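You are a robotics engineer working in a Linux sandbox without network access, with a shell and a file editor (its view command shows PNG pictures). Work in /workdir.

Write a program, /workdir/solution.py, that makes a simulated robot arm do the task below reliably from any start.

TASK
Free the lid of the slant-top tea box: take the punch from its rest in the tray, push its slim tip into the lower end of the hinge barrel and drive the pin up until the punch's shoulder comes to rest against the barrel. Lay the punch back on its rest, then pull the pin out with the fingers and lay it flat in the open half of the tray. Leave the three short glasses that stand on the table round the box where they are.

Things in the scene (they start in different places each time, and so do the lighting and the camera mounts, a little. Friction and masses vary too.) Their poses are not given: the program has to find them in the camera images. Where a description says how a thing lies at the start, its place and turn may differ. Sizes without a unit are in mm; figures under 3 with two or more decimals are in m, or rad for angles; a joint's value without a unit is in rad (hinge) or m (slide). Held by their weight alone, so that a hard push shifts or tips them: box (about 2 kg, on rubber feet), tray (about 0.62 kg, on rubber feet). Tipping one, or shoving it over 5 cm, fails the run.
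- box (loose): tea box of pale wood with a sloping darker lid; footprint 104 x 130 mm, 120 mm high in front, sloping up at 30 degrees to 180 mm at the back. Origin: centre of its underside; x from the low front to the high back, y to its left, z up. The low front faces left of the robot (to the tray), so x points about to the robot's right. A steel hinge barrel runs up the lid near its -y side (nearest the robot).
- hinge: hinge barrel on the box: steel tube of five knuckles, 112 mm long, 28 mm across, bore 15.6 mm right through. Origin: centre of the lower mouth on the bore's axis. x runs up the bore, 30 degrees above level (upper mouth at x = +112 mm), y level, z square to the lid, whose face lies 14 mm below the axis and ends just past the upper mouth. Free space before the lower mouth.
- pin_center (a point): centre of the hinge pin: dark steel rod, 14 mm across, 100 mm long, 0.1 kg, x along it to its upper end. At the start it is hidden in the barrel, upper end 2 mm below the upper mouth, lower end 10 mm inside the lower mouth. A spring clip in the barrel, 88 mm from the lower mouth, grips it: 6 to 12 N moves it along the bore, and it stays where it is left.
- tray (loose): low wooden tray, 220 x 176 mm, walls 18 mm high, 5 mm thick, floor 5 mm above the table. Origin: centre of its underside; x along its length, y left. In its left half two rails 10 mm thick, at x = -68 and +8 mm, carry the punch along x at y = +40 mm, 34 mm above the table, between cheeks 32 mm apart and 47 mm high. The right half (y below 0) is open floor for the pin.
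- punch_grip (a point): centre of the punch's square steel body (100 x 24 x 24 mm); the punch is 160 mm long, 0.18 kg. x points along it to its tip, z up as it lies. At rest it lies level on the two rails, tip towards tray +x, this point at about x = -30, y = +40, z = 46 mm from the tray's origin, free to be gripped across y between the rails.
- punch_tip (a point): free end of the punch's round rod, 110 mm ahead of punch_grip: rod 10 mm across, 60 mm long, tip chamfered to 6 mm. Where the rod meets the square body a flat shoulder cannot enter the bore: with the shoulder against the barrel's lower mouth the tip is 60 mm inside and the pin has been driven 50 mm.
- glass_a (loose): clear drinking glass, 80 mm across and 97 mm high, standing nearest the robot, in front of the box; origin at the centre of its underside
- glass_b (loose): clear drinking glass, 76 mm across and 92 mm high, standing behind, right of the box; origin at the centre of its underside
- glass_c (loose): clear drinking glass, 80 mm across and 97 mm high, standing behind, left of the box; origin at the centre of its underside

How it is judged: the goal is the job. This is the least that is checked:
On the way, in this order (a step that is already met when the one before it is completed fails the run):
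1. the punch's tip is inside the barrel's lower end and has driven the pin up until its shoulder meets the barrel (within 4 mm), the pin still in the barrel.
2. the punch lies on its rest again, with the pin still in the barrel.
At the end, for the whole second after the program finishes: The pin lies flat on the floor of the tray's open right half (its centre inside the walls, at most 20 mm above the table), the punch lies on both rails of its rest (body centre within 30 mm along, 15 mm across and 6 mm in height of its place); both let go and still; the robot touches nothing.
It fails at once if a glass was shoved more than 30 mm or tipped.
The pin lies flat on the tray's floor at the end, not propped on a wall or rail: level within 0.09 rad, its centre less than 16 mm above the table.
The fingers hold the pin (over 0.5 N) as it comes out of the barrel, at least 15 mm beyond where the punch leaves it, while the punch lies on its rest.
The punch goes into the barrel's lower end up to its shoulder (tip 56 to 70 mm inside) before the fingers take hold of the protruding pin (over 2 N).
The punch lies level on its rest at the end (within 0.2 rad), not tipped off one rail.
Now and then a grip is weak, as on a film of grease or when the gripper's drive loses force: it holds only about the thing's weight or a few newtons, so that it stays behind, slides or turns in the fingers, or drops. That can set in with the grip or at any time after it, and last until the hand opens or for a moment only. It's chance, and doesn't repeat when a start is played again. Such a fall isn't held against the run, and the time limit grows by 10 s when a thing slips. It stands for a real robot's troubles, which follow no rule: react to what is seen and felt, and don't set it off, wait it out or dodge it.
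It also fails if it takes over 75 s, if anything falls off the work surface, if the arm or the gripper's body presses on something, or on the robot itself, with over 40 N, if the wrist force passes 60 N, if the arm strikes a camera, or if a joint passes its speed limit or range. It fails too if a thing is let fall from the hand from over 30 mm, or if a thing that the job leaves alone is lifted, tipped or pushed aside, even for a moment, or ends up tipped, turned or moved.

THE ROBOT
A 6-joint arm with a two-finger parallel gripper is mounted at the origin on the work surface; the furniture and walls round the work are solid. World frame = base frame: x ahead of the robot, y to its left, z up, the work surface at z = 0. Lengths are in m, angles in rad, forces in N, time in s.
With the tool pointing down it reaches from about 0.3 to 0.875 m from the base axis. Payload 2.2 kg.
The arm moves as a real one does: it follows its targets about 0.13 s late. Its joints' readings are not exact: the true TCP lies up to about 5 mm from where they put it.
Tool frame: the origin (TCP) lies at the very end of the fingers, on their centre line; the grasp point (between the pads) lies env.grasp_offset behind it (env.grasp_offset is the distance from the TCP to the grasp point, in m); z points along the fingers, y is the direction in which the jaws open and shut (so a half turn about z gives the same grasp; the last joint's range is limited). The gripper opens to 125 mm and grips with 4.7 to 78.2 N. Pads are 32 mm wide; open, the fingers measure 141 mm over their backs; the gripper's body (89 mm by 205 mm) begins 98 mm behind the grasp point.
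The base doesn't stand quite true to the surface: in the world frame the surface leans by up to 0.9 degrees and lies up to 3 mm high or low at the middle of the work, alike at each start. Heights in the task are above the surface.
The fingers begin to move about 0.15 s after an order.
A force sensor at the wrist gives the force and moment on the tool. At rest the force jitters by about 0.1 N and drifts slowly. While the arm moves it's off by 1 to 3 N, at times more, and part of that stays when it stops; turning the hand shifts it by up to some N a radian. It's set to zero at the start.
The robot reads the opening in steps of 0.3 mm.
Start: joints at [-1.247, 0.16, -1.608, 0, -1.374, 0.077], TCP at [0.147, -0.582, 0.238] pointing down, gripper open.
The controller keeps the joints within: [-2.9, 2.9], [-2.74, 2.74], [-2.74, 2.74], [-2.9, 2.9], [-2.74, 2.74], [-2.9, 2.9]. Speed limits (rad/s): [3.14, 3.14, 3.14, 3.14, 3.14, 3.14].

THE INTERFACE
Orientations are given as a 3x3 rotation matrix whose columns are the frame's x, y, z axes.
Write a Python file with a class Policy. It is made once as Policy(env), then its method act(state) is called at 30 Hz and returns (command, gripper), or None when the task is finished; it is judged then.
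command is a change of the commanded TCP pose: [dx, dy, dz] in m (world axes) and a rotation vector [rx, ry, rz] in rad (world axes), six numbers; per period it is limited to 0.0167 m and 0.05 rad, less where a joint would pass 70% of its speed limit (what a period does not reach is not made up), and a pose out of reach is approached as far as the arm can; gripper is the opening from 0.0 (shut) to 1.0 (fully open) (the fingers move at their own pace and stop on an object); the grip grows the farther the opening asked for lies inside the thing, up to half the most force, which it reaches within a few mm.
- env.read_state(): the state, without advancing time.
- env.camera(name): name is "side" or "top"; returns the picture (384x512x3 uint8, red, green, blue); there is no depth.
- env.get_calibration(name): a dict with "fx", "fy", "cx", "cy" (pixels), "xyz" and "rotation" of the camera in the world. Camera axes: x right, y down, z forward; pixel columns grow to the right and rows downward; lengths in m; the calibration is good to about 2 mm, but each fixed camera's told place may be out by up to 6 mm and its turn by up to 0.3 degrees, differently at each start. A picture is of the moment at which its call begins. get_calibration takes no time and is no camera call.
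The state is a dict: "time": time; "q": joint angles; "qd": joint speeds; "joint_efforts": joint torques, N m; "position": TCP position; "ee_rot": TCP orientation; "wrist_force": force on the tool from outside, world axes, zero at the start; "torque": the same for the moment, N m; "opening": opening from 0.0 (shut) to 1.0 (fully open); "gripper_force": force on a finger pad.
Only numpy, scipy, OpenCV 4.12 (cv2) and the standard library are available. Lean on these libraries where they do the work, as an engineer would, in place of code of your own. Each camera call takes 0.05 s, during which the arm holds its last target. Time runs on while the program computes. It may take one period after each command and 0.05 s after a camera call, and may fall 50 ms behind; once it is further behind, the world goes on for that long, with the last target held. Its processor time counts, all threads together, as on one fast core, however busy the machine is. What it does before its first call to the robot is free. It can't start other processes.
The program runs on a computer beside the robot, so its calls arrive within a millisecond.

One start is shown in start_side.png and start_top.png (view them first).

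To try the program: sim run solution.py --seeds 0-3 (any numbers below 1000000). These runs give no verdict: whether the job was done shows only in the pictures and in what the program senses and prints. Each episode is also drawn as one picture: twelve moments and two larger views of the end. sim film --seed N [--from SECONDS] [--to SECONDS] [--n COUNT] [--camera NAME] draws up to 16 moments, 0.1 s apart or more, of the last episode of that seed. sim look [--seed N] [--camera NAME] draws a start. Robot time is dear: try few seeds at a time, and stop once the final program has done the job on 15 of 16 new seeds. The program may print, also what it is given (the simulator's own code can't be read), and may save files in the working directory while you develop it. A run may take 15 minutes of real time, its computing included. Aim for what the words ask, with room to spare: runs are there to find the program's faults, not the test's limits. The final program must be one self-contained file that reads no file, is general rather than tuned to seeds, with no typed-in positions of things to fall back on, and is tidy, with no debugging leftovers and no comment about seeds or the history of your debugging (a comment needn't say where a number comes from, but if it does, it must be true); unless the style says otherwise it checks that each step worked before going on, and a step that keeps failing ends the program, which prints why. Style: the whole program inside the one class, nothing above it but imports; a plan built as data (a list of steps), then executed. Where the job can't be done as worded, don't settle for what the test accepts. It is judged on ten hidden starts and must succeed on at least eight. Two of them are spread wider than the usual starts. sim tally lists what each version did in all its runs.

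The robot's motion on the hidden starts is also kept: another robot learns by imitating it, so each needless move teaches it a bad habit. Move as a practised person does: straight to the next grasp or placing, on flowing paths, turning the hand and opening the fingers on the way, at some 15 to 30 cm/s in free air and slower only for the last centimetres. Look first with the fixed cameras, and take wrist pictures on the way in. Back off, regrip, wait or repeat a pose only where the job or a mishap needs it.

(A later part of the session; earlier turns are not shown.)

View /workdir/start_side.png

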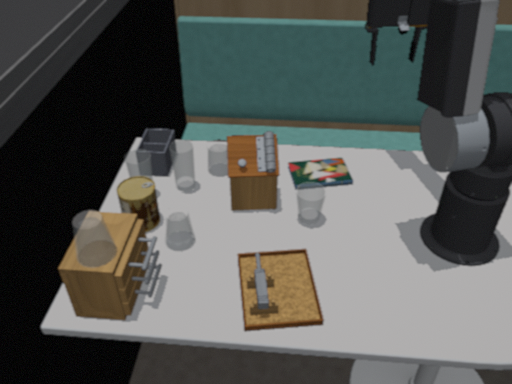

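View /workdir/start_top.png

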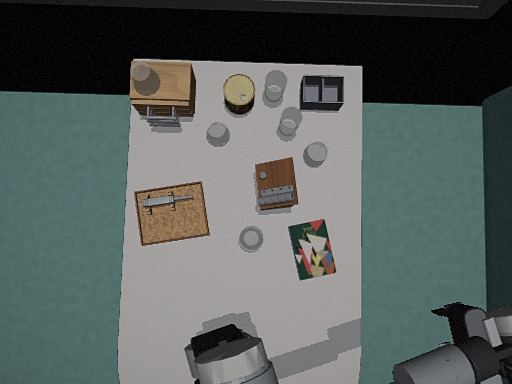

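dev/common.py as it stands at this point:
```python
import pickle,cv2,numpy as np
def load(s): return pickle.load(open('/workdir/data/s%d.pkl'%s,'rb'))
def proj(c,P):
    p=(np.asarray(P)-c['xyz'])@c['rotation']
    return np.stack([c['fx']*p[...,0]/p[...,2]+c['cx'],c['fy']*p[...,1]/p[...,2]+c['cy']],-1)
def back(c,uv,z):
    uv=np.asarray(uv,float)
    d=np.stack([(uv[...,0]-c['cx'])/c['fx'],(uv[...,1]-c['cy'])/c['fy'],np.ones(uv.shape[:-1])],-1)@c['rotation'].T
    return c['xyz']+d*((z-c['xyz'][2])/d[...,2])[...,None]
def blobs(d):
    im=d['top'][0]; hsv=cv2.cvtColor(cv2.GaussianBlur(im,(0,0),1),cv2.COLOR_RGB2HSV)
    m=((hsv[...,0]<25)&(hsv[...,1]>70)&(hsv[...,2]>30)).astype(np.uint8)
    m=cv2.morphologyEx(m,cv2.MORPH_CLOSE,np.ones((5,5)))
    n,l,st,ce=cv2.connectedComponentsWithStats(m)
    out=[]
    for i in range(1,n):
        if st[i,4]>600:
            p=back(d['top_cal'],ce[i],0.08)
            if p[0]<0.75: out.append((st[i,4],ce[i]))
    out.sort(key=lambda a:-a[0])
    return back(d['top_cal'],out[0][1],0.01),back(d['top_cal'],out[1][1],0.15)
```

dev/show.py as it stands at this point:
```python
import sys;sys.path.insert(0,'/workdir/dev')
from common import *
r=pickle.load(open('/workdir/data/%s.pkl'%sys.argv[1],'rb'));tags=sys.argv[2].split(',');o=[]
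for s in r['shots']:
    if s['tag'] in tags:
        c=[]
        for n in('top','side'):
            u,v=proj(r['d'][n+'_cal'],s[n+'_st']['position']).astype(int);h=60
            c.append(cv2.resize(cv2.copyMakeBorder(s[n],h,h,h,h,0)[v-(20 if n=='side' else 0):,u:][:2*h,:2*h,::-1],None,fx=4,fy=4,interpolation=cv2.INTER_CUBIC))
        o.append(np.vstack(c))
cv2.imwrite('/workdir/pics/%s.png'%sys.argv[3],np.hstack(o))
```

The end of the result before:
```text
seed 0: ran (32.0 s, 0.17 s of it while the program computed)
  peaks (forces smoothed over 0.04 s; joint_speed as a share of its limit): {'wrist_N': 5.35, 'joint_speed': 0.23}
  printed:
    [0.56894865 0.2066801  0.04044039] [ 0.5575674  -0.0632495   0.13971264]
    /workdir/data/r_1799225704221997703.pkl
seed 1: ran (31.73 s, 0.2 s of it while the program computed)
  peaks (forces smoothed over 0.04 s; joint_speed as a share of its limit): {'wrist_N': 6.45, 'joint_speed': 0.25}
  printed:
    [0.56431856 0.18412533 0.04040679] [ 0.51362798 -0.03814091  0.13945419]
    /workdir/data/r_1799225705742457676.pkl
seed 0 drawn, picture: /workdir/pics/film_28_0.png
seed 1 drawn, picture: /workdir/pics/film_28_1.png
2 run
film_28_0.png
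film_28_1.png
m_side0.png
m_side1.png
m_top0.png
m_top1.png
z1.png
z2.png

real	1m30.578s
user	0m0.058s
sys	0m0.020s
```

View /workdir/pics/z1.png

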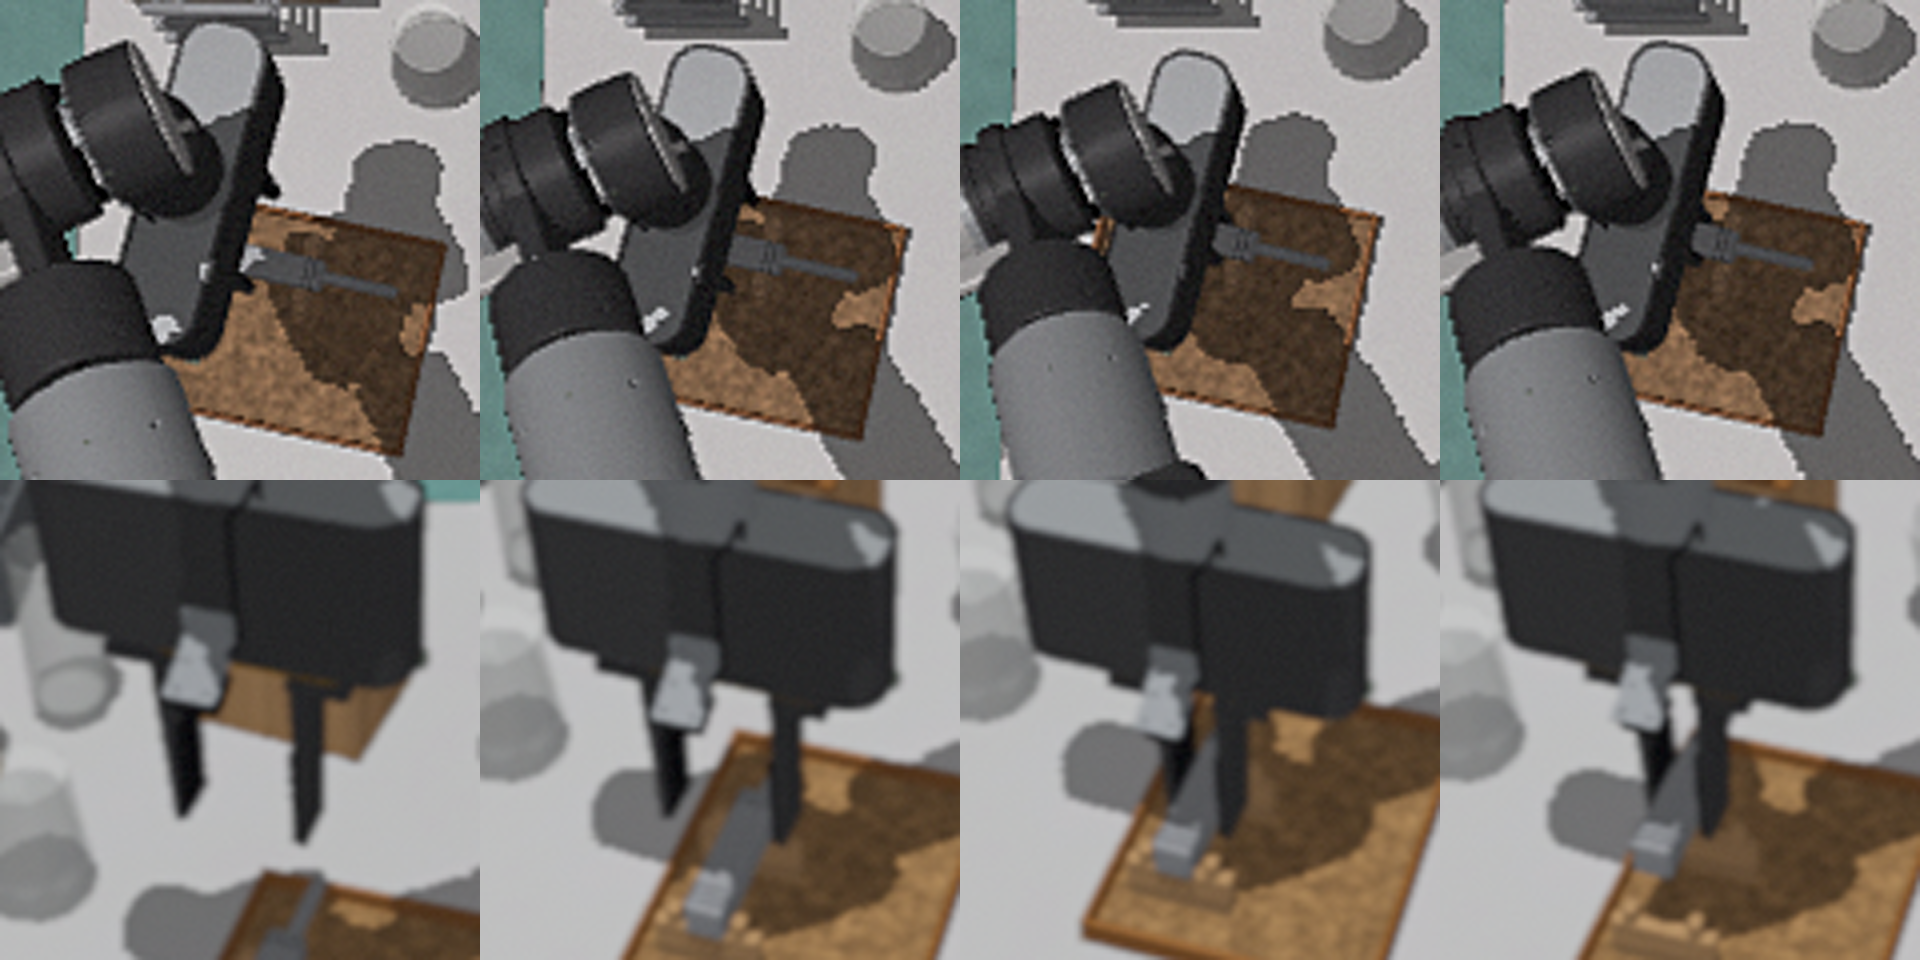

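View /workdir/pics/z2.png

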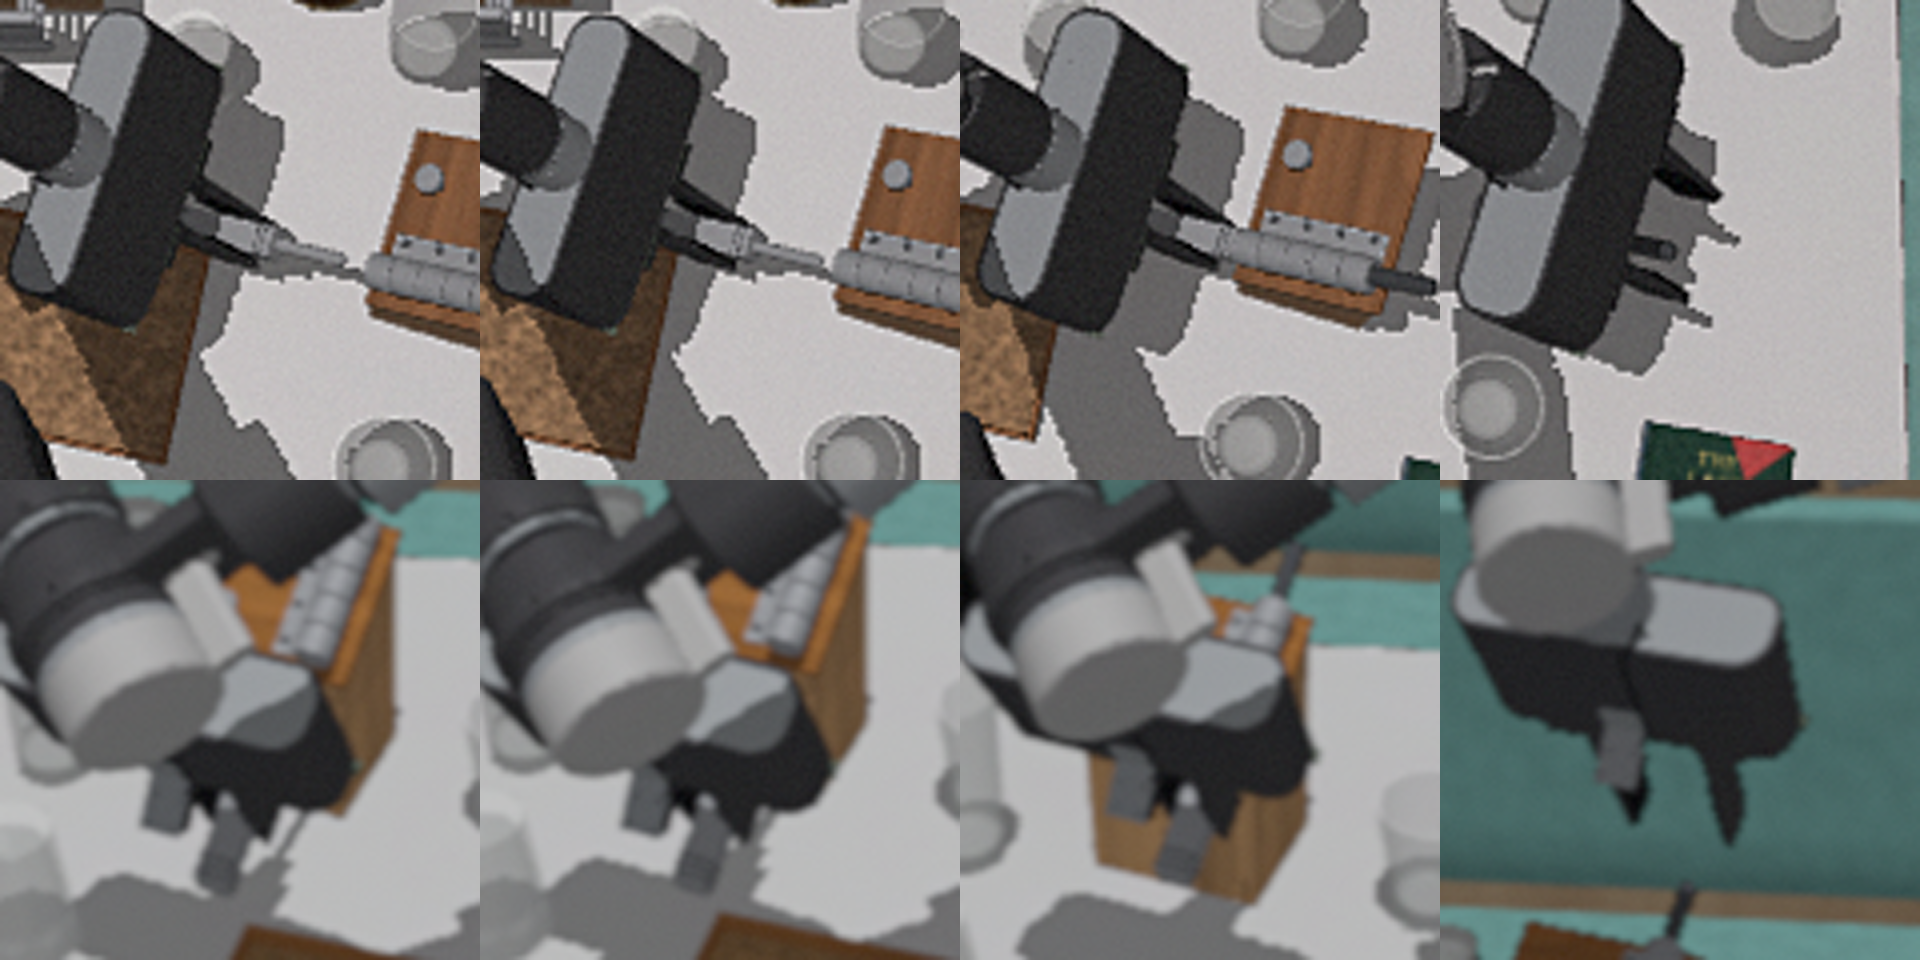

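```bash
cd /workdir; cat > dev/lg.py <<'E'
import sys;sys.path.insert(0,'/workdir/dev')
from common import *
from scipy.spatial.transform import Rotation as Rot
np.set_printoptions(precision=2,suppress=True,linewidth=220,floatmode='fixed',sign=' ')
r=pickle.load(open('/workdir/data/%s.pkl'%sys.argv[1],'rb'));t0,t1,k=map(float,sys.argv[2:5])
for l in [l for l in r['log'] if t0<=l['time']<=t1][::int(k)]:
    R=l['ee_rot']
    print('%5.2f %-6s'%(l['time'],l['tag'][:6]),(l['position']*1000).round(1),'e',((l['cp']-l['position'])@R*1000),'F',l['wrist_force']@R,'T',l['torque']@R,'o %.1f gf %.1f'%(l['opening']*125,l['gripper_force']))
E
python3 dev/lg.py e1_0 0 32 10; python3 dev/lg.py e1_1 10 22 5; python3 dev/show.py e1_1 lift,pre2,in,up z2
```

View /workdir/pics/z2.png

View /workdir/pics/film_28_1.png

```text
 0.00        [ 147.50 -581.30  238.30] e [ 0.00  0.00  0.00] F [ 0.00  0.00  0.00] T [ 0.00  0.00 -0.00] o 125.1 gf 0.0
 0.60        [ 150.70 -576.10  240.20] e [-7.29 -7.84  0.50] F [ 0.38  1.00  0.08] T [-0.04  0.04 -0.01] o 125.1 gf 0.0
 0.93        [ 170.20 -544.70  242.50] e [-12.66 -13.85  -0.80] F [ 0.39  0.64  1.03] T [-0.04  0.02  0.01] o 125.1 gf 0.0
 1.27        [ 202.20 -495.10  247.40] e [-17.56 -18.19  -1.31] F [-0.19  0.60  0.31] T [-0.01  0.01 -0.01] o 125.1 gf 0.0
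 1.60        [ 242.10 -432.20  254.00] e [-20.13 -20.74  -1.15] F [-0.87  0.00 -0.27] T [-0.03 -0.01 -0.02] o 125.1 gf 0.0
 1.93        [ 285.90 -362.90  261.00] e [-20.67 -21.32  -0.89] F [ 0.13 -0.91 -0.40] T [-0.01 -0.01  0.01] o 125.1 gf 0.0
 2.27        [ 329.40 -293.80  267.80] e [-19.22 -19.96  -0.60] F [-0.64  0.07 -0.75] T [-0.01 -0.03 -0.00] o 125.1 gf 0.0
 2.60        [ 367.90 -231.30  273.00] e [-15.32 -17.12  -1.01] F [ 0.47  0.51 -0.06] T [ 0.01 -0.01 -0.00] o 125.1 gf 0.0
 2.93        [ 397.70 -182.50  277.40] e [ -9.66 -12.38  -0.59] F [-0.61 -0.36 -0.07] T [ 0.00 -0.03  0.00] o 125.1 gf 0.0
 3.27        [ 415.90 -155.00  279.70] e [-3.38 -4.74 -0.20] F [-0.30 -0.44 -0.37] T [ 0.02 -0.05 -0.01] o 125.1 gf 0.0
 3.60 a      [ 418.80 -150.90  280.10] e [-0.58 -1.38  0.13] F [-0.21  0.46  0.14] T [-0.01 -0.02  0.01] o 125.1 gf 0.0
 4.03 a      [ 419.60 -149.00  280.00] e [-5.22 -4.86  1.83] F [ 0.04  0.86 -0.40] T [-0.03  0.02 -0.01] o 119.1 gf 0.0
 4.37 a      [ 432.00 -121.00  274.00] e [-15.32 -10.68   5.55] F [-0.09  1.00  0.39] T [-0.04  0.03 -0.00] o 63.0 gf 0.0
 4.70 a      [453.60 -65.50 258.30] e [-22.18 -14.88   5.50] F [ 1.19  0.94 -0.00] T [-0.04  0.00  0.01] o 62.4 gf 0.0
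 5.03 a      [ 483.20    5.20  240.40] e [-26.31 -14.12   6.04] F [ 0.55 -0.41  0.66] T [ 0.03  0.00 -0.01] o 62.4 gf 0.0
 5.37 a      [ 514.10   79.50  221.20] e [-26.23 -11.20   5.16] F [ 0.04  0.14 -0.20] T [ 0.00 -0.02 -0.00] o 62.4 gf 0.0
 5.70 a      [ 541.50  145.50  203.80] e [-21.31  -7.56   2.98] F [ 0.12 -0.22 -0.68] T [ 0.03 -0.04  0.00] o 62.4 gf 0.0
 6.03 a      [ 560.50  191.40  191.70] e [-11.25  -4.24  -0.13] F [-0.40 -0.53  0.10] T [ 0.02 -0.05 -0.00] o 62.4 gf 0.0
 6.37 b      [ 567.70  205.60  190.40] e [-1.31 -1.04 -0.03] F [ 0.17 -0.09  0.00] T [ 0.01 -0.02 -0.00] o 62.4 gf 0.0
 6.80 b      [ 568.20  206.00  190.50] e [-0.83 -0.61  7.46] F [ 0.43  0.38 -0.26] T [-0.05  0.02 -0.00] o 62.4 gf 0.0
 7.13 b      [ 569.00  206.50  136.00] e [-0.14  0.07 29.62] F [-0.13  0.54 -1.28] T [-0.00  0.00 -0.01] o 62.4 gf 0.0
 7.47 c      [ 566.60  205.50   80.20] e [-1.61 -2.04 -0.28] F [ 0.36  0.33  1.36] T [-0.02  0.04  0.00] o 62.4 gf 0.0
 7.90 c      [ 568.50  206.40   81.10] e [-0.40 -0.41  1.37] F [-0.13 -0.14 -0.04] T [-0.00 -0.00 -0.01] o 62.4 gf 0.0
 8.23 c      [ 568.30  206.50   69.60] e [-0.32 -0.59  9.41] F [-0.03 -0.06 -0.85] T [-0.02 -0.01 -0.01] o 62.4 gf 0.0
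 8.57 c      [ 567.70  206.20   42.60] e [-0.79 -1.13  7.56] F [ 0.12 -0.64  0.60] T [-0.00  0.00  0.00] o 62.4 gf 0.0
 8.90 d      [ 567.80  206.20   29.20] e [-0.75 -1.05  0.27] F [ 0.20 -0.01  0.29] T [-0.02 -0.02  0.01] o 62.4 gf 0.0
 9.33 d      [ 568.10  206.40   29.30] e [-0.49 -0.71  0.39] F [-0.01 -0.20 -0.10] T [-0.00  0.00 -0.01] o 62.4 gf 0.0
 9.67 d      [ 568.10  206.40   29.40] e [-0.44 -0.73  0.45] F [-0.00  0.32 -0.97] T [-0.11 -0.08  0.02] o 23.7 gf 38.9
10.00 d      [ 568.10  206.40   29.40] e [-0.46 -0.72  0.43] F [-0.07 -0.06 -2.06] T [-0.10 -0.07  0.03] o 23.7 gf 38.9
10.33 grip   [ 568.10  206.40   29.40] e [-0.45 -0.72  0.44] F [-0.10  0.20 -2.97] T [-0.13 -0.05 -0.00] o 23.7 gf 38.9
10.77 grip   [ 567.70  206.10   29.50] e [-0.80 -1.13 -8.16] F [-0.46 -1.23  2.23] T [ 0.19 -0.12  0.02] o 23.7 gf 38.9
11.10 grip   [ 567.70  206.20   58.00] e [ -0.70  -1.12 -11.04] F [ 0.78 -0.61  2.28] T [ 0.01 -0.03  0.01] o 23.7 gf 38.9
11.43 lift   [ 568.40  206.60   80.40] e [-0.23 -0.51 -0.05] F [-0.17 -0.44  1.87] T [ 0.02 -0.02 -0.01] o 23.7 gf 38.9
11.87 lift   [ 567.80  206.20   80.50] e [-0.18 -1.20  0.00] F [ 0.25 -0.17  1.89] T [ 0.03 -0.01 -0.01] o 23.7 gf 38.9
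12.20 lift   [ 571.50  179.40   82.20] e [22.28 -8.70  2.22] F [ 0.19 -0.16  1.12] T [-0.05 -0.26 -0.00] o 23.7 gf 38.9
12.53 lift   [ 581.30  103.10   83.20] e [ 24.94 -10.22   7.49] F [-2.28  0.50  0.73] T [ 0.03 -0.66 -0.01] o 23.7 gf 38.9
12.87 pre1   [ 587.70   44.10   83.00] e [ 4.87 -2.30  0.46] F [-0.48 -0.65  3.03] T [ 0.09 -0.94 -0.01] o 23.7 gf 38.9
13.20 pre1   [ 587.90   39.00   85.00] e [-0.31 -0.72 -0.11] F [-1.13 -0.07  2.25] T [-0.04 -1.06 -0.02] o 23.7 gf 38.9
13.63 pre1   [ 588.30   36.40   79.90] e [-1.44  0.46  8.87] F [-1.30 -0.15  2.03] T [ 0.05 -1.07 -0.02] o 23.7 gf 38.9
13.97 pre2   [ 585.90   31.90   69.40] e [-0.91 -0.55  0.01] F [-0.83 -0.14  1.58] T [ 0.03 -1.06 -0.02] o 23.7 gf 38.9
14.40 push   [ 586.00   31.90   69.20] e [-0.47 -0.51 -0.15] F [-1.17 -0.52  2.26] T [ 0.01 -1.08 -0.03] o 23.7 gf 38.9
14.73 push   [ 585.20   30.80   69.50] e [ 0.51 -0.95 -0.49] F [-1.06 -0.33  2.17] T [-0.01 -1.07 -0.02] o 23.7 gf 38.9
15.07 push   [ 584.30   27.70   71.70] e [ 0.76 -0.82 -0.21] F [-1.09 -0.00  2.09] T [-0.02 -1.05 -0.02] o 23.7 gf 38.9
15.40 push   [ 583.10   23.40   74.30] e [ 1.26 -0.79 -0.19] F [-1.00 -0.29  2.19] T [-0.02 -1.08 -0.02] o 23.7 gf 38.9
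15.73 push   [ 581.50   18.00   77.50] e [ 1.67 -0.77 -0.19] F [-1.40 -0.74  1.91] T [ 0.01 -1.09 -0.02] o 23.7 gf 38.9
16.07 push   [ 579.60   11.90   81.20] e [ 1.94 -0.75 -0.18] F [-1.02 -0.68  2.38] T [-0.01 -1.06 -0.03] o 23.7 gf 38.9
16.40 push   [ 578.50    6.50   84.60] e [ 3.71 -0.23  0.02] F [-4.34  0.06  2.18] T [ 0.02 -1.94 -0.01] o 23.7 gf 38.9
16.73 push   [575.80  -1.40  89.20] e [ 2.54 -0.53 -0.15] F [-5.25 -0.15  1.47] T [-0.02 -1.94 -0.00] o 23.7 gf 38.9
17.07 push   [573.50  -8.50  93.50] e [ 2.08 -0.72 -0.19] F [-4.53 -0.45  2.03] T [-0.01 -1.93  0.00] o 23.7 gf 38.9
17.40 push   [571.50 -15.10  97.40] e [ 1.78 -0.76 -0.18] F [-4.71  0.04  1.94] T [-0.01 -1.94 -0.00] o 23.7 gf 38.9
17.73 push   [569.70 -20.90 100.90] e [ 1.43 -0.75 -0.15] F [-5.16  0.05  1.88] T [-0.00 -1.92 -0.01] o 23.7 gf 38.9
18.07 push   [568.20 -25.80 103.80] e [ 0.93 -0.77 -0.19] F [-5.07 -0.12  1.08] T [-0.01 -1.91 -0.02] o 23.7 gf 38.9
18.40 push   [567.10 -29.40 106.00] e [ 0.34 -0.75 -0.18] F [-4.81 -0.44  1.48] T [-0.01 -1.87 -0.01] o 23.7 gf 38.9
18.73 push   [566.50 -31.50 107.30] e [-0.36 -0.75 -0.18] F [-4.86 -0.24  1.13] T [-0.00 -1.87 -0.01] o 23.7 gf 38.9
19.07 in     [566.40 -31.80 107.50] e [-0.64 -0.76 -0.18] F [-5.12 -0.26  1.42] T [ 0.01 -1.93 -0.01] o 23.7 gf 38.9
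19.50 in     [566.40 -31.80 107.50] e [-2.18 -0.76 -0.21] F [-5.16 -0.16  1.29] T [-0.01 -1.97 -0.01] o 23.7 gf 38.9
19.83 in     [566.90 -28.60 104.40] e [-8.48 -1.23 -1.27] F [-0.77 -0.01  2.67] T [ 0.01 -1.05 -0.03] o 23.7 gf 38.9
20.17 in     [571.80 -13.20  96.10] e [-7.74 -0.98 -0.40] F [-0.51 -0.49  2.34] T [-0.02 -1.06 -0.01] o 23.7 gf 38.9
20.50 in     [ 577.00    3.40   86.20] e [-7.73 -0.78 -0.29] F [-0.83 -0.07  2.50] T [-0.01 -1.08 -0.03] o 23.7 gf 38.9
20.83 in     [ 582.20   19.70   76.40] e [-6.58 -0.56 -0.30] F [-0.68 -0.09  1.89] T [-0.01 -1.07 -0.02] o 23.7 gf 38.9
21.17 in     [ 586.10   32.50   68.70] e [-4.25 -0.53 -0.27] F [-1.10 -0.55  2.00] T [-0.02 -1.08 -0.01] o 23.7 gf 38.9
21.50 out    [ 587.70   38.40   65.20] e [-1.00 -0.71 -0.25] F [-1.46 -0.16  2.37] T [ 0.02 -1.09 -0.02] o 23.7 gf 38.9
21.83 out    [ 587.80   38.50   65.30] e [-0.90 -0.67 -0.18] F [-1.32 -0.27  2.19] T [ 0.01 -1.06 -0.02] o 23.7 gf 38.9
22.27 out    [ 585.10   59.90   66.60] e [-18.07   7.81 -11.51] F [-0.39 -0.74  1.71] T [ 0.05 -0.88 -0.01] o 23.7 gf 38.9
22.60 out    [ 576.40  134.90   75.60] e [-26.07   9.26  -6.78] F [-0.19  1.57  1.08] T [ 0.01 -0.49 -0.01] o 23.7 gf 38.9
22.93 out    [ 568.30  198.20   82.30] e [-8.46  1.21  1.68] F [-1.77  1.34  1.48] T [-0.07 -0.16 -0.00] o 23.7 gf 38.9
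23.27 over   [ 568.00  206.40   81.50] e [-0.44 -0.84  1.04] F [-0.12 -0.41  2.03] T [ 0.04 -0.02 -0.01] o 23.7 gf 38.9
23.70 over   [ 568.00  206.70   79.30] e [-0.19 -0.95  2.96] F [ 0.14  0.25  1.54] T [ 0.01  0.01 -0.00] o 23.7 gf 38.9
24.03 over   [ 568.00  206.10   68.30] e [-0.75 -0.86  5.30] F [ 0.14  0.19  2.37] T [ 0.03  0.01  0.01] o 23.7 gf 38.9
24.37 over   [ 568.00  206.10   52.20] e [-0.77 -0.82  5.80] F [-0.13  0.18  1.94] T [ 0.01 -0.00 -0.01] o 23.7 gf 38.9
24.70 over   [ 568.00  206.10   37.20] e [-0.74 -0.87  4.08] F [ 0.02  0.21  2.36] T [-0.01 -0.00  0.00] o 23.7 gf 38.9
25.03 down   [ 567.90  206.10   29.40] e [-0.74 -0.87  0.51] F [-0.14 -0.34  2.26] T [ 0.00 -0.02 -0.00] o 23.7 gf 38.9
25.37 down   [ 568.20  206.30   29.40] e [-0.55 -0.60  0.48] F [-0.02 -0.17  1.84] T [ 0.02 -0.01 -0.00] o 23.7 gf 38.9
25.80 down   [ 568.20  206.20   29.30] e [-0.64 -0.67  0.38] F [ 0.23  0.12  0.01] T [ 0.00 -0.01 -0.01] o 58.0 gf 0.0
26.13 down   [ 568.00  206.10   29.10] e [-0.73 -0.81 -1.53] F [ 0.07 -0.05  0.08] T [-0.00 -0.02  0.01] o 62.4 gf 0.0
26.47 down   [ 566.80  205.60   55.60] e [ -1.48  -1.78 -23.31] F [-0.01 -0.94  0.36] T [ 0.02 -0.01 -0.01] o 62.4 gf 0.0
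26.80 down   [ 568.10  206.30  131.20] e [ -0.56  -0.68 -28.33] F [ 0.51  0.86 -0.22] T [ 0.01  0.00 -0.00] o 62.4 gf 0.0
27.13 down   [ 568.50  206.50  208.20] e [ -0.33  -0.43 -18.06] F [-0.17 -0.60 -0.92] T [-0.00 -0.01 -0.01] o 62.4 gf 0.0
27.47 up     [ 568.10  206.40  240.20] e [-0.48 -0.75 -0.27] F [-0.33 -0.19 -0.78] T [ 0.01 -0.04 -0.01] o 62.4 gf 0.0
27.90 up     [ 567.80  206.20  240.60] e [ 0.20 -1.12  0.09] F [ 0.17 -0.05 -0.06] T [ 0.00 -0.01 -0.02] o 62.4 gf 0.0
28.23 up     [ 566.80  190.50  242.90] e [13.79 -1.43 -0.31] F [-0.60  0.41  0.30] T [ 0.00 -0.09 -0.02] o 62.4 gf 0.0
28.57 up     [ 560.00  139.40  247.70] e [22.56 -2.93  0.05] F [ 0.19 -0.52  0.41] T [-0.00 -0.18 -0.01] o 62.4 gf 0.0
28.90 up     [ 551.00   66.40  255.00] e [27.29 -3.85  2.50] F [ 0.24 -0.19  0.11] T [ 0.01 -0.32 -0.01] o 62.4 gf 0.0
29.23 up     [540.80 -15.50 263.20] e [27.24 -4.38  5.43] F [ 1.39 -0.78  1.59] T [ 0.02 -0.47 -0.01] o 62.4 gf 0.0
29.57 up     [531.10 -93.60 271.20] e [22.34 -4.24  6.94] F [ 0.27  0.06  0.27] T [ 0.02 -0.60 -0.02] o 62.4 gf 0.0
29.90 up     [ 523.00 -154.60  278.20] e [12.87 -3.65  6.07] F [-0.80 -1.05  1.09] T [ 0.01 -0.71  0.00] o 62.4 gf 0.0
30.23 pin    [ 519.40 -184.90  280.50] e [ 1.16 -1.28  0.64] F [ 0.26 -0.41  0.96] T [ 0.01 -0.74 -0.00] o 62.4 gf 0.0
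30.57 pin    [ 519.50 -186.80  280.80] e [-0.49 -0.70  0.06] F [ 0.02 -0.31  0.30] T [-0.01 -0.80 -0.01] o 62.4 gf 0.0
10.00 grip   [ 563.50  183.70   29.20] e [-0.38 -0.80  0.32] F [-0.14  0.61 -1.56] T [-0.11 -0.02  0.01] o 23.7 gf 39.0
10.17 grip   [ 563.60  183.70   29.20] e [-0.39 -0.77  0.32] F [-0.22  0.50 -2.02] T [-0.06  0.01 -0.01] o 23.7 gf 39.1
10.33 grip   [ 563.60  183.70   29.20] e [-0.39 -0.75  0.32] F [-0.17  0.52 -1.65] T [-0.08 -0.01  0.01] o 23.7 gf 39.1
10.60 grip   [ 563.60  183.70   29.20] e [-0.38 -0.75 -3.81] F [ 0.04  0.38 -1.85] T [-0.06 -0.03 -0.01] o 23.7 gf 39.1
10.77 grip   [ 561.80  182.80   34.20] e [ -1.24  -2.44 -12.24] F [-0.12 -1.06  3.31] T [ 0.44 -0.01 -0.07] o 23.7 gf 39.1
10.93 grip   [ 561.90  183.10   50.60] e [ -1.02  -2.42 -12.31] F [-0.14  0.18  1.38] T [-0.00 -0.00  0.00] o 23.7 gf 39.1
11.10 grip   [ 563.40  183.70   67.90] e [-0.40 -0.93 -8.40] F [ 0.18  0.37  1.07] T [ 0.04  0.00  0.01] o 23.7 gf 39.1
11.27 lift   [ 563.70  183.90   78.90] e [-0.23 -0.59 -1.54] F [ 0.08 -0.08  1.21] T [ 0.00 -0.01 -0.01] o 23.7 gf 39.1
11.43 lift   [ 563.00  183.60   80.20] e [-0.52 -1.30 -0.21] F [ 0.20  0.54  2.30] T [-0.03 -0.00 -0.00] o 23.7 gf 39.1
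11.60 lift   [ 563.10  183.60   80.40] e [-0.49 -1.25 -0.03] F [-0.10  0.22  1.76] T [ 0.00 -0.01 -0.01] o 23.7 gf 39.1
11.87 lift   [ 563.50  182.60   80.60] e [ 3.57  2.55  0.02] F [-0.11  0.58  2.14] T [-0.03 -0.04  0.00] o 23.7 gf 39.1
12.03 lift   [ 559.00  173.20   82.10] e [ 11.63  10.08   1.42] F [-0.12 -1.24  1.52] T [ 0.03 -0.13 -0.00] o 23.7 gf 39.1
12.20 lift   [ 545.20  153.40   82.80] e [ 16.50  13.94   2.81] F [-1.07 -0.34  0.63] T [ 0.02 -0.29 -0.00] o 23.7 gf 39.1
12.37 lift   [ 527.80  127.90   83.80] e [ 17.28  15.80   4.99] F [-0.16  0.23  1.94] T [-0.03 -0.50 -0.01] o 23.7 gf 39.1
12.53 lift   [ 509.90  101.70   84.60] e [ 14.36  14.62   6.16] F [-0.20  0.72  0.84] T [-0.07 -0.71 -0.00] o 23.7 gf 39.1
12.70 lift   [ 495.20   80.10   85.10] e [ 8.80  9.63  5.16] F [-0.10  1.05 -0.03] T [-0.10 -0.89 -0.01] o 23.7 gf 39.1
12.87 pre1   [ 487.20   68.40   85.10] e [ 2.28  1.68  2.18] F [-1.11  0.58  1.79] T [-0.13 -1.01 -0.02] o 23.7 gf 39.1
13.03 pre1   [ 486.90   66.00   85.60] e [ 0.05  0.87  1.47] F [-0.82 -0.10  0.94] T [-0.01 -1.00 -0.00] o 23.7 gf 39.1
13.20 pre1   [ 486.40   65.30   85.40] e [-0.37  0.11  1.03] F [-0.82  0.22  1.14] T [-0.02 -1.03 -0.00] o 23.7 gf 39.1
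13.47 pre1   [ 485.60   64.20   84.20] e [-1.25 -0.86  6.06] F [-0.16  0.31  0.22] T [-0.06 -0.96 -0.01] o 23.7 gf 39.1
13.63 pre1   [ 486.10   61.30   75.70] e [-0.64 -1.14  6.70] F [-0.94 -0.03  1.70] T [-0.00 -1.04 -0.02] o 23.7 gf 39.1
13.80 pre2   [ 486.00   57.50   68.60] e [-0.32 -2.23  0.05] F [-1.00  0.13  2.27] T [-0.04 -1.04 -0.01] o 23.7 gf 39.1
13.97 pre2   [ 487.10   57.80   68.50] e [-0.29 -1.13 -0.02] F [-1.38  0.02  1.32] T [ 0.03 -1.04 -0.00] o 23.7 gf 39.1
14.23 push   [ 486.90   57.70   68.40] e [-0.30 -1.31 -0.14] F [-1.04  0.08  1.25] T [-0.02 -1.04 -0.01] o 23.7 gf 39.1
14.40 push   [ 486.90   57.60   68.40] e [ 0.01 -1.32 -0.20] F [-1.20  0.16  1.18] T [-0.02 -1.03 -0.01] o 23.7 gf 39.1
14.57 push   [ 487.20   57.10   68.70] e [ 0.39 -1.18 -0.15] F [-1.28  0.44  1.32] T [-0.01 -1.05 -0.01] o 23.7 gf 39.1
14.73 push   [ 487.70   56.50   69.60] e [ 0.80 -0.81  0.20] F [-1.44  0.10  1.05] T [-0.00 -1.04 -0.00] o 23.7 gf 39.1
14.90 push   [ 487.90   55.00   70.30] e [ 1.07 -1.01  0.06] F [-1.21  0.02  1.27] T [-0.01 -1.05 -0.02] o 23.7 gf 39.1
15.07 push   [ 488.50   53.30   71.30] e [ 1.39 -0.92  0.07] F [-1.09  0.01  1.04] T [ 0.01 -1.03 -0.02] o 23.7 gf 39.1
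15.23 push   [ 489.10   51.30   72.50] e [ 1.71 -0.86  0.07] F [-1.33  0.25  1.20] T [ 0.00 -1.02 -0.01] o 23.7 gf 39.1
15.40 push   [ 489.80   49.00   73.90] e [ 2.01 -0.78  0.05] F [-1.02 -0.31  1.25] T [ 0.01 -1.06 -0.01] o 23.7 gf 39.1
15.57 push   [ 490.60   46.40   75.50] e [ 2.28 -0.68  0.05] F [-1.33  0.18  1.45] T [-0.01 -1.03 -0.01] o 23.7 gf 39.1
15.73 push   [ 491.10   43.30   77.30] e [ 2.28 -0.92  0.05] F [-1.71 -0.08  1.44] T [ 0.01 -1.03 -0.00] o 23.7 gf 39.1
15.90 push   [ 491.70   41.20   78.60] e [ 3.48 -0.88  0.04] F [-5.37  0.21  1.52] T [-0.05 -1.95  0.02] o 23.7 gf 39.1
16.07 push   [ 492.50   38.40   80.20] e [ 4.17 -0.90  0.01] F [-6.77  0.83  1.25] T [-0.10 -2.27  0.04] o 23.7 gf 39.1
16.23 push   [ 493.50   34.20   82.90] e [ 3.12 -0.95  0.14] F [-6.40  0.46  0.21] T [-0.10 -2.12  0.05] o 23.7 gf 39.1
16.40 push   [ 494.50   30.30   85.20] e [ 2.68 -0.97  0.13] F [-5.83  0.19  0.11] T [-0.08 -2.05  0.03] o 23.7 gf 39.1
16.57 push   [ 495.50   26.60   87.30] e [ 2.49 -0.99  0.11] F [-5.75  0.52  0.17] T [-0.05 -1.99  0.02] o 23.7 gf 39.1
16.73 push   [ 496.40   23.00   89.50] e [ 2.38 -1.03  0.10] F [-5.46 -0.01 -0.25] T [-0.03 -1.91  0.01] o 23.7 gf 39.1
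16.90 push   [ 497.30   19.60   91.60] e [ 2.32 -1.03  0.10] F [-4.98 -0.27  0.19] T [ 0.00 -1.87  0.00] o 23.7 gf 39.1
17.07 push   [ 498.20   16.10   93.50] e [ 2.28 -1.05  0.06] F [-5.01  0.26  0.46] T [ 0.02 -1.83 -0.00] o 23.7 gf 39.1
17.23 push   [ 499.10   12.80   95.40] e [ 2.22 -1.07 -0.01] F [-4.55 -0.39  0.95] T [ 0.08 -1.82 -0.02] o 23.7 gf 39.1
17.40 push   [ 499.80    9.70   97.30] e [ 2.10 -1.15 -0.05] F [-4.24 -0.29  1.58] T [ 0.08 -1.81 -0.03] o 23.7 gf 39.1
17.57 push   [ 500.50    6.60   99.10] e [ 1.89 -1.26 -0.04] F [-4.29 -0.07  1.08] T [ 0.03 -1.78 -0.02] o 23.7 gf 39.1
17.73 push   [ 501.30    3.80  100.80] e [ 1.67 -1.27 -0.01] F [-4.24 -0.32  0.97] T [ 0.01 -1.71 -0.01] o 23.7 gf 39.1
17.90 push   [ 502.00    1.30  102.40] e [ 1.45 -1.24  0.01] F [-4.04 -0.29  1.06] T [-0.01 -1.66  0.00] o 23.7 gf 39.1
18.07 push   [502.60  -0.90 103.70] e [ 1.20 -1.17  0.04] F [-3.74 -0.17  0.71] T [-0.02 -1.61  0.01] o 23.7 gf 39.1
18.23 push   [503.20  -2.90 104.90] e [ 0.93 -1.13  0.06] F [-3.36  0.17  0.97] T [-0.01 -1.58  0.01] o 23.7 gf 39.1
18.40 push   [503.60  -4.40 105.90] e [ 0.63 -1.09  0.06] F [-3.20 -0.28  1.25] T [-0.01 -1.53  0.01] o 23.7 gf 39.1
18.57 push   [503.90  -5.60 106.60] e [ 0.31 -1.09  0.05] F [-3.13  0.35  0.73] T [-0.01 -1.52 -0.01] o 23.7 gf 39.1
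18.73 push   [504.20  -6.30 107.00] e [-0.06 -1.05  0.07] F [-2.87  0.01  1.26] T [-0.01 -1.53  0.00] o 23.7 gf 39.1
18.90 in     [504.20  -6.60 107.20] e [-0.34 -1.06  0.06] F [-2.98 -0.06  0.97] T [-0.01 -1.51 -0.00] o 23.7 gf 39.1
19.07 in     [504.20  -6.60 107.20] e [-0.34 -1.07  0.05] F [-3.09 -0.07  1.01] T [ 0.00 -1.52 -0.01] o 23.7 gf 39.1
19.33 in     [504.20  -6.60 107.20] e [-0.39 -1.08  0.05] F [-3.06  0.14  1.01] T [-0.01 -1.51  0.01] o 23.7 gf 39.1
19.50 in     [504.20  -6.60 107.20] e [-2.52 -1.06  0.04] F [-3.16  0.06  0.85] T [ 0.01 -1.50 -0.01] o 23.7 gf 39.1
19.67 in     [503.90  -4.80 106.30] e [-5.17 -0.93  0.23] F [-2.89  0.78  0.06] T [-0.04 -1.41  0.02] o 23.7 gf 39.1
19.83 in     [ 502.50    0.10  103.20] e [-6.05 -1.07  0.10] F [-3.07 -0.49  0.32] T [ 0.02 -1.50 -0.01] o 23.7 gf 39.1
20.00 in     [ 500.10    6.50   99.00] e [-6.42 -1.71 -0.20] F [-3.92 -0.03  0.02] T [ 0.04 -1.62 -0.03] o 23.7 gf 39.1
20.17 in     [ 497.70   13.90   93.90] e [-6.57 -2.13 -0.64] F [-4.64 -0.10 -0.25] T [ 0.04 -1.77 -0.02] o 23.7 gf 39.1
20.33 in     [ 495.70   22.20   89.20] e [-6.85 -1.90 -0.44] F [-5.00  0.57  0.45] T [-0.13 -1.93  0.06] o 23.7 gf 39.1
20.50 in     [ 493.70   30.80   84.10] e [-6.76 -1.70 -0.43] F [-5.89  0.54  1.46] T [-0.18 -2.17  0.08] o 23.7 gf 39.1
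20.67 in     [ 492.00   39.20   79.40] e [-6.50 -1.13 -0.24] F [-5.90  0.66  2.07] T [-0.08 -2.28  0.04] o 23.7 gf 39.1
20.83 in     [ 490.70   45.90   76.10] e [-7.70 -0.65  0.32] F [-0.37  0.48  1.05] T [-0.02 -1.03 -0.01] o 23.7 gf 39.1
21.00 in     [ 488.40   53.10   71.40] e [-5.94 -1.05  0.04] F [-1.41 -0.09  1.08] T [ 0.01 -1.04  0.01] o 23.7 gf 39.1
21.17 in     [ 486.90   58.90   68.00] e [-4.12 -0.98  0.09] F [-1.39  0.06  1.49] T [-0.01 -1.04 -0.01] o 23.7 gf 39.1
21.33 in     [ 485.90   62.80   65.60] e [-2.18 -1.01  0.07] F [-1.26 -0.10  1.11] T [-0.00 -1.05 -0.00] o 23.7 gf 39.1
21.50 out    [ 485.40   64.30   64.70] e [-0.59 -1.04  0.06] F [-1.10  0.30  1.07] T [-0.00 -1.04  0.01] o 23.7 gf 39.1
21.67 out    [ 485.40   64.40   64.70] e [-0.50 -1.02  0.09] F [-0.92  0.16  1.07] T [-0.01 -1.02 -0.01] o 23.7 gf 39.1
21.93 out    [ 485.40   64.40   64.70] e [-0.69 -1.36 -0.10] F [-1.12  0.04  1.26] T [ 0.00 -1.02 -0.00] o 23.7 gf 39.1
```

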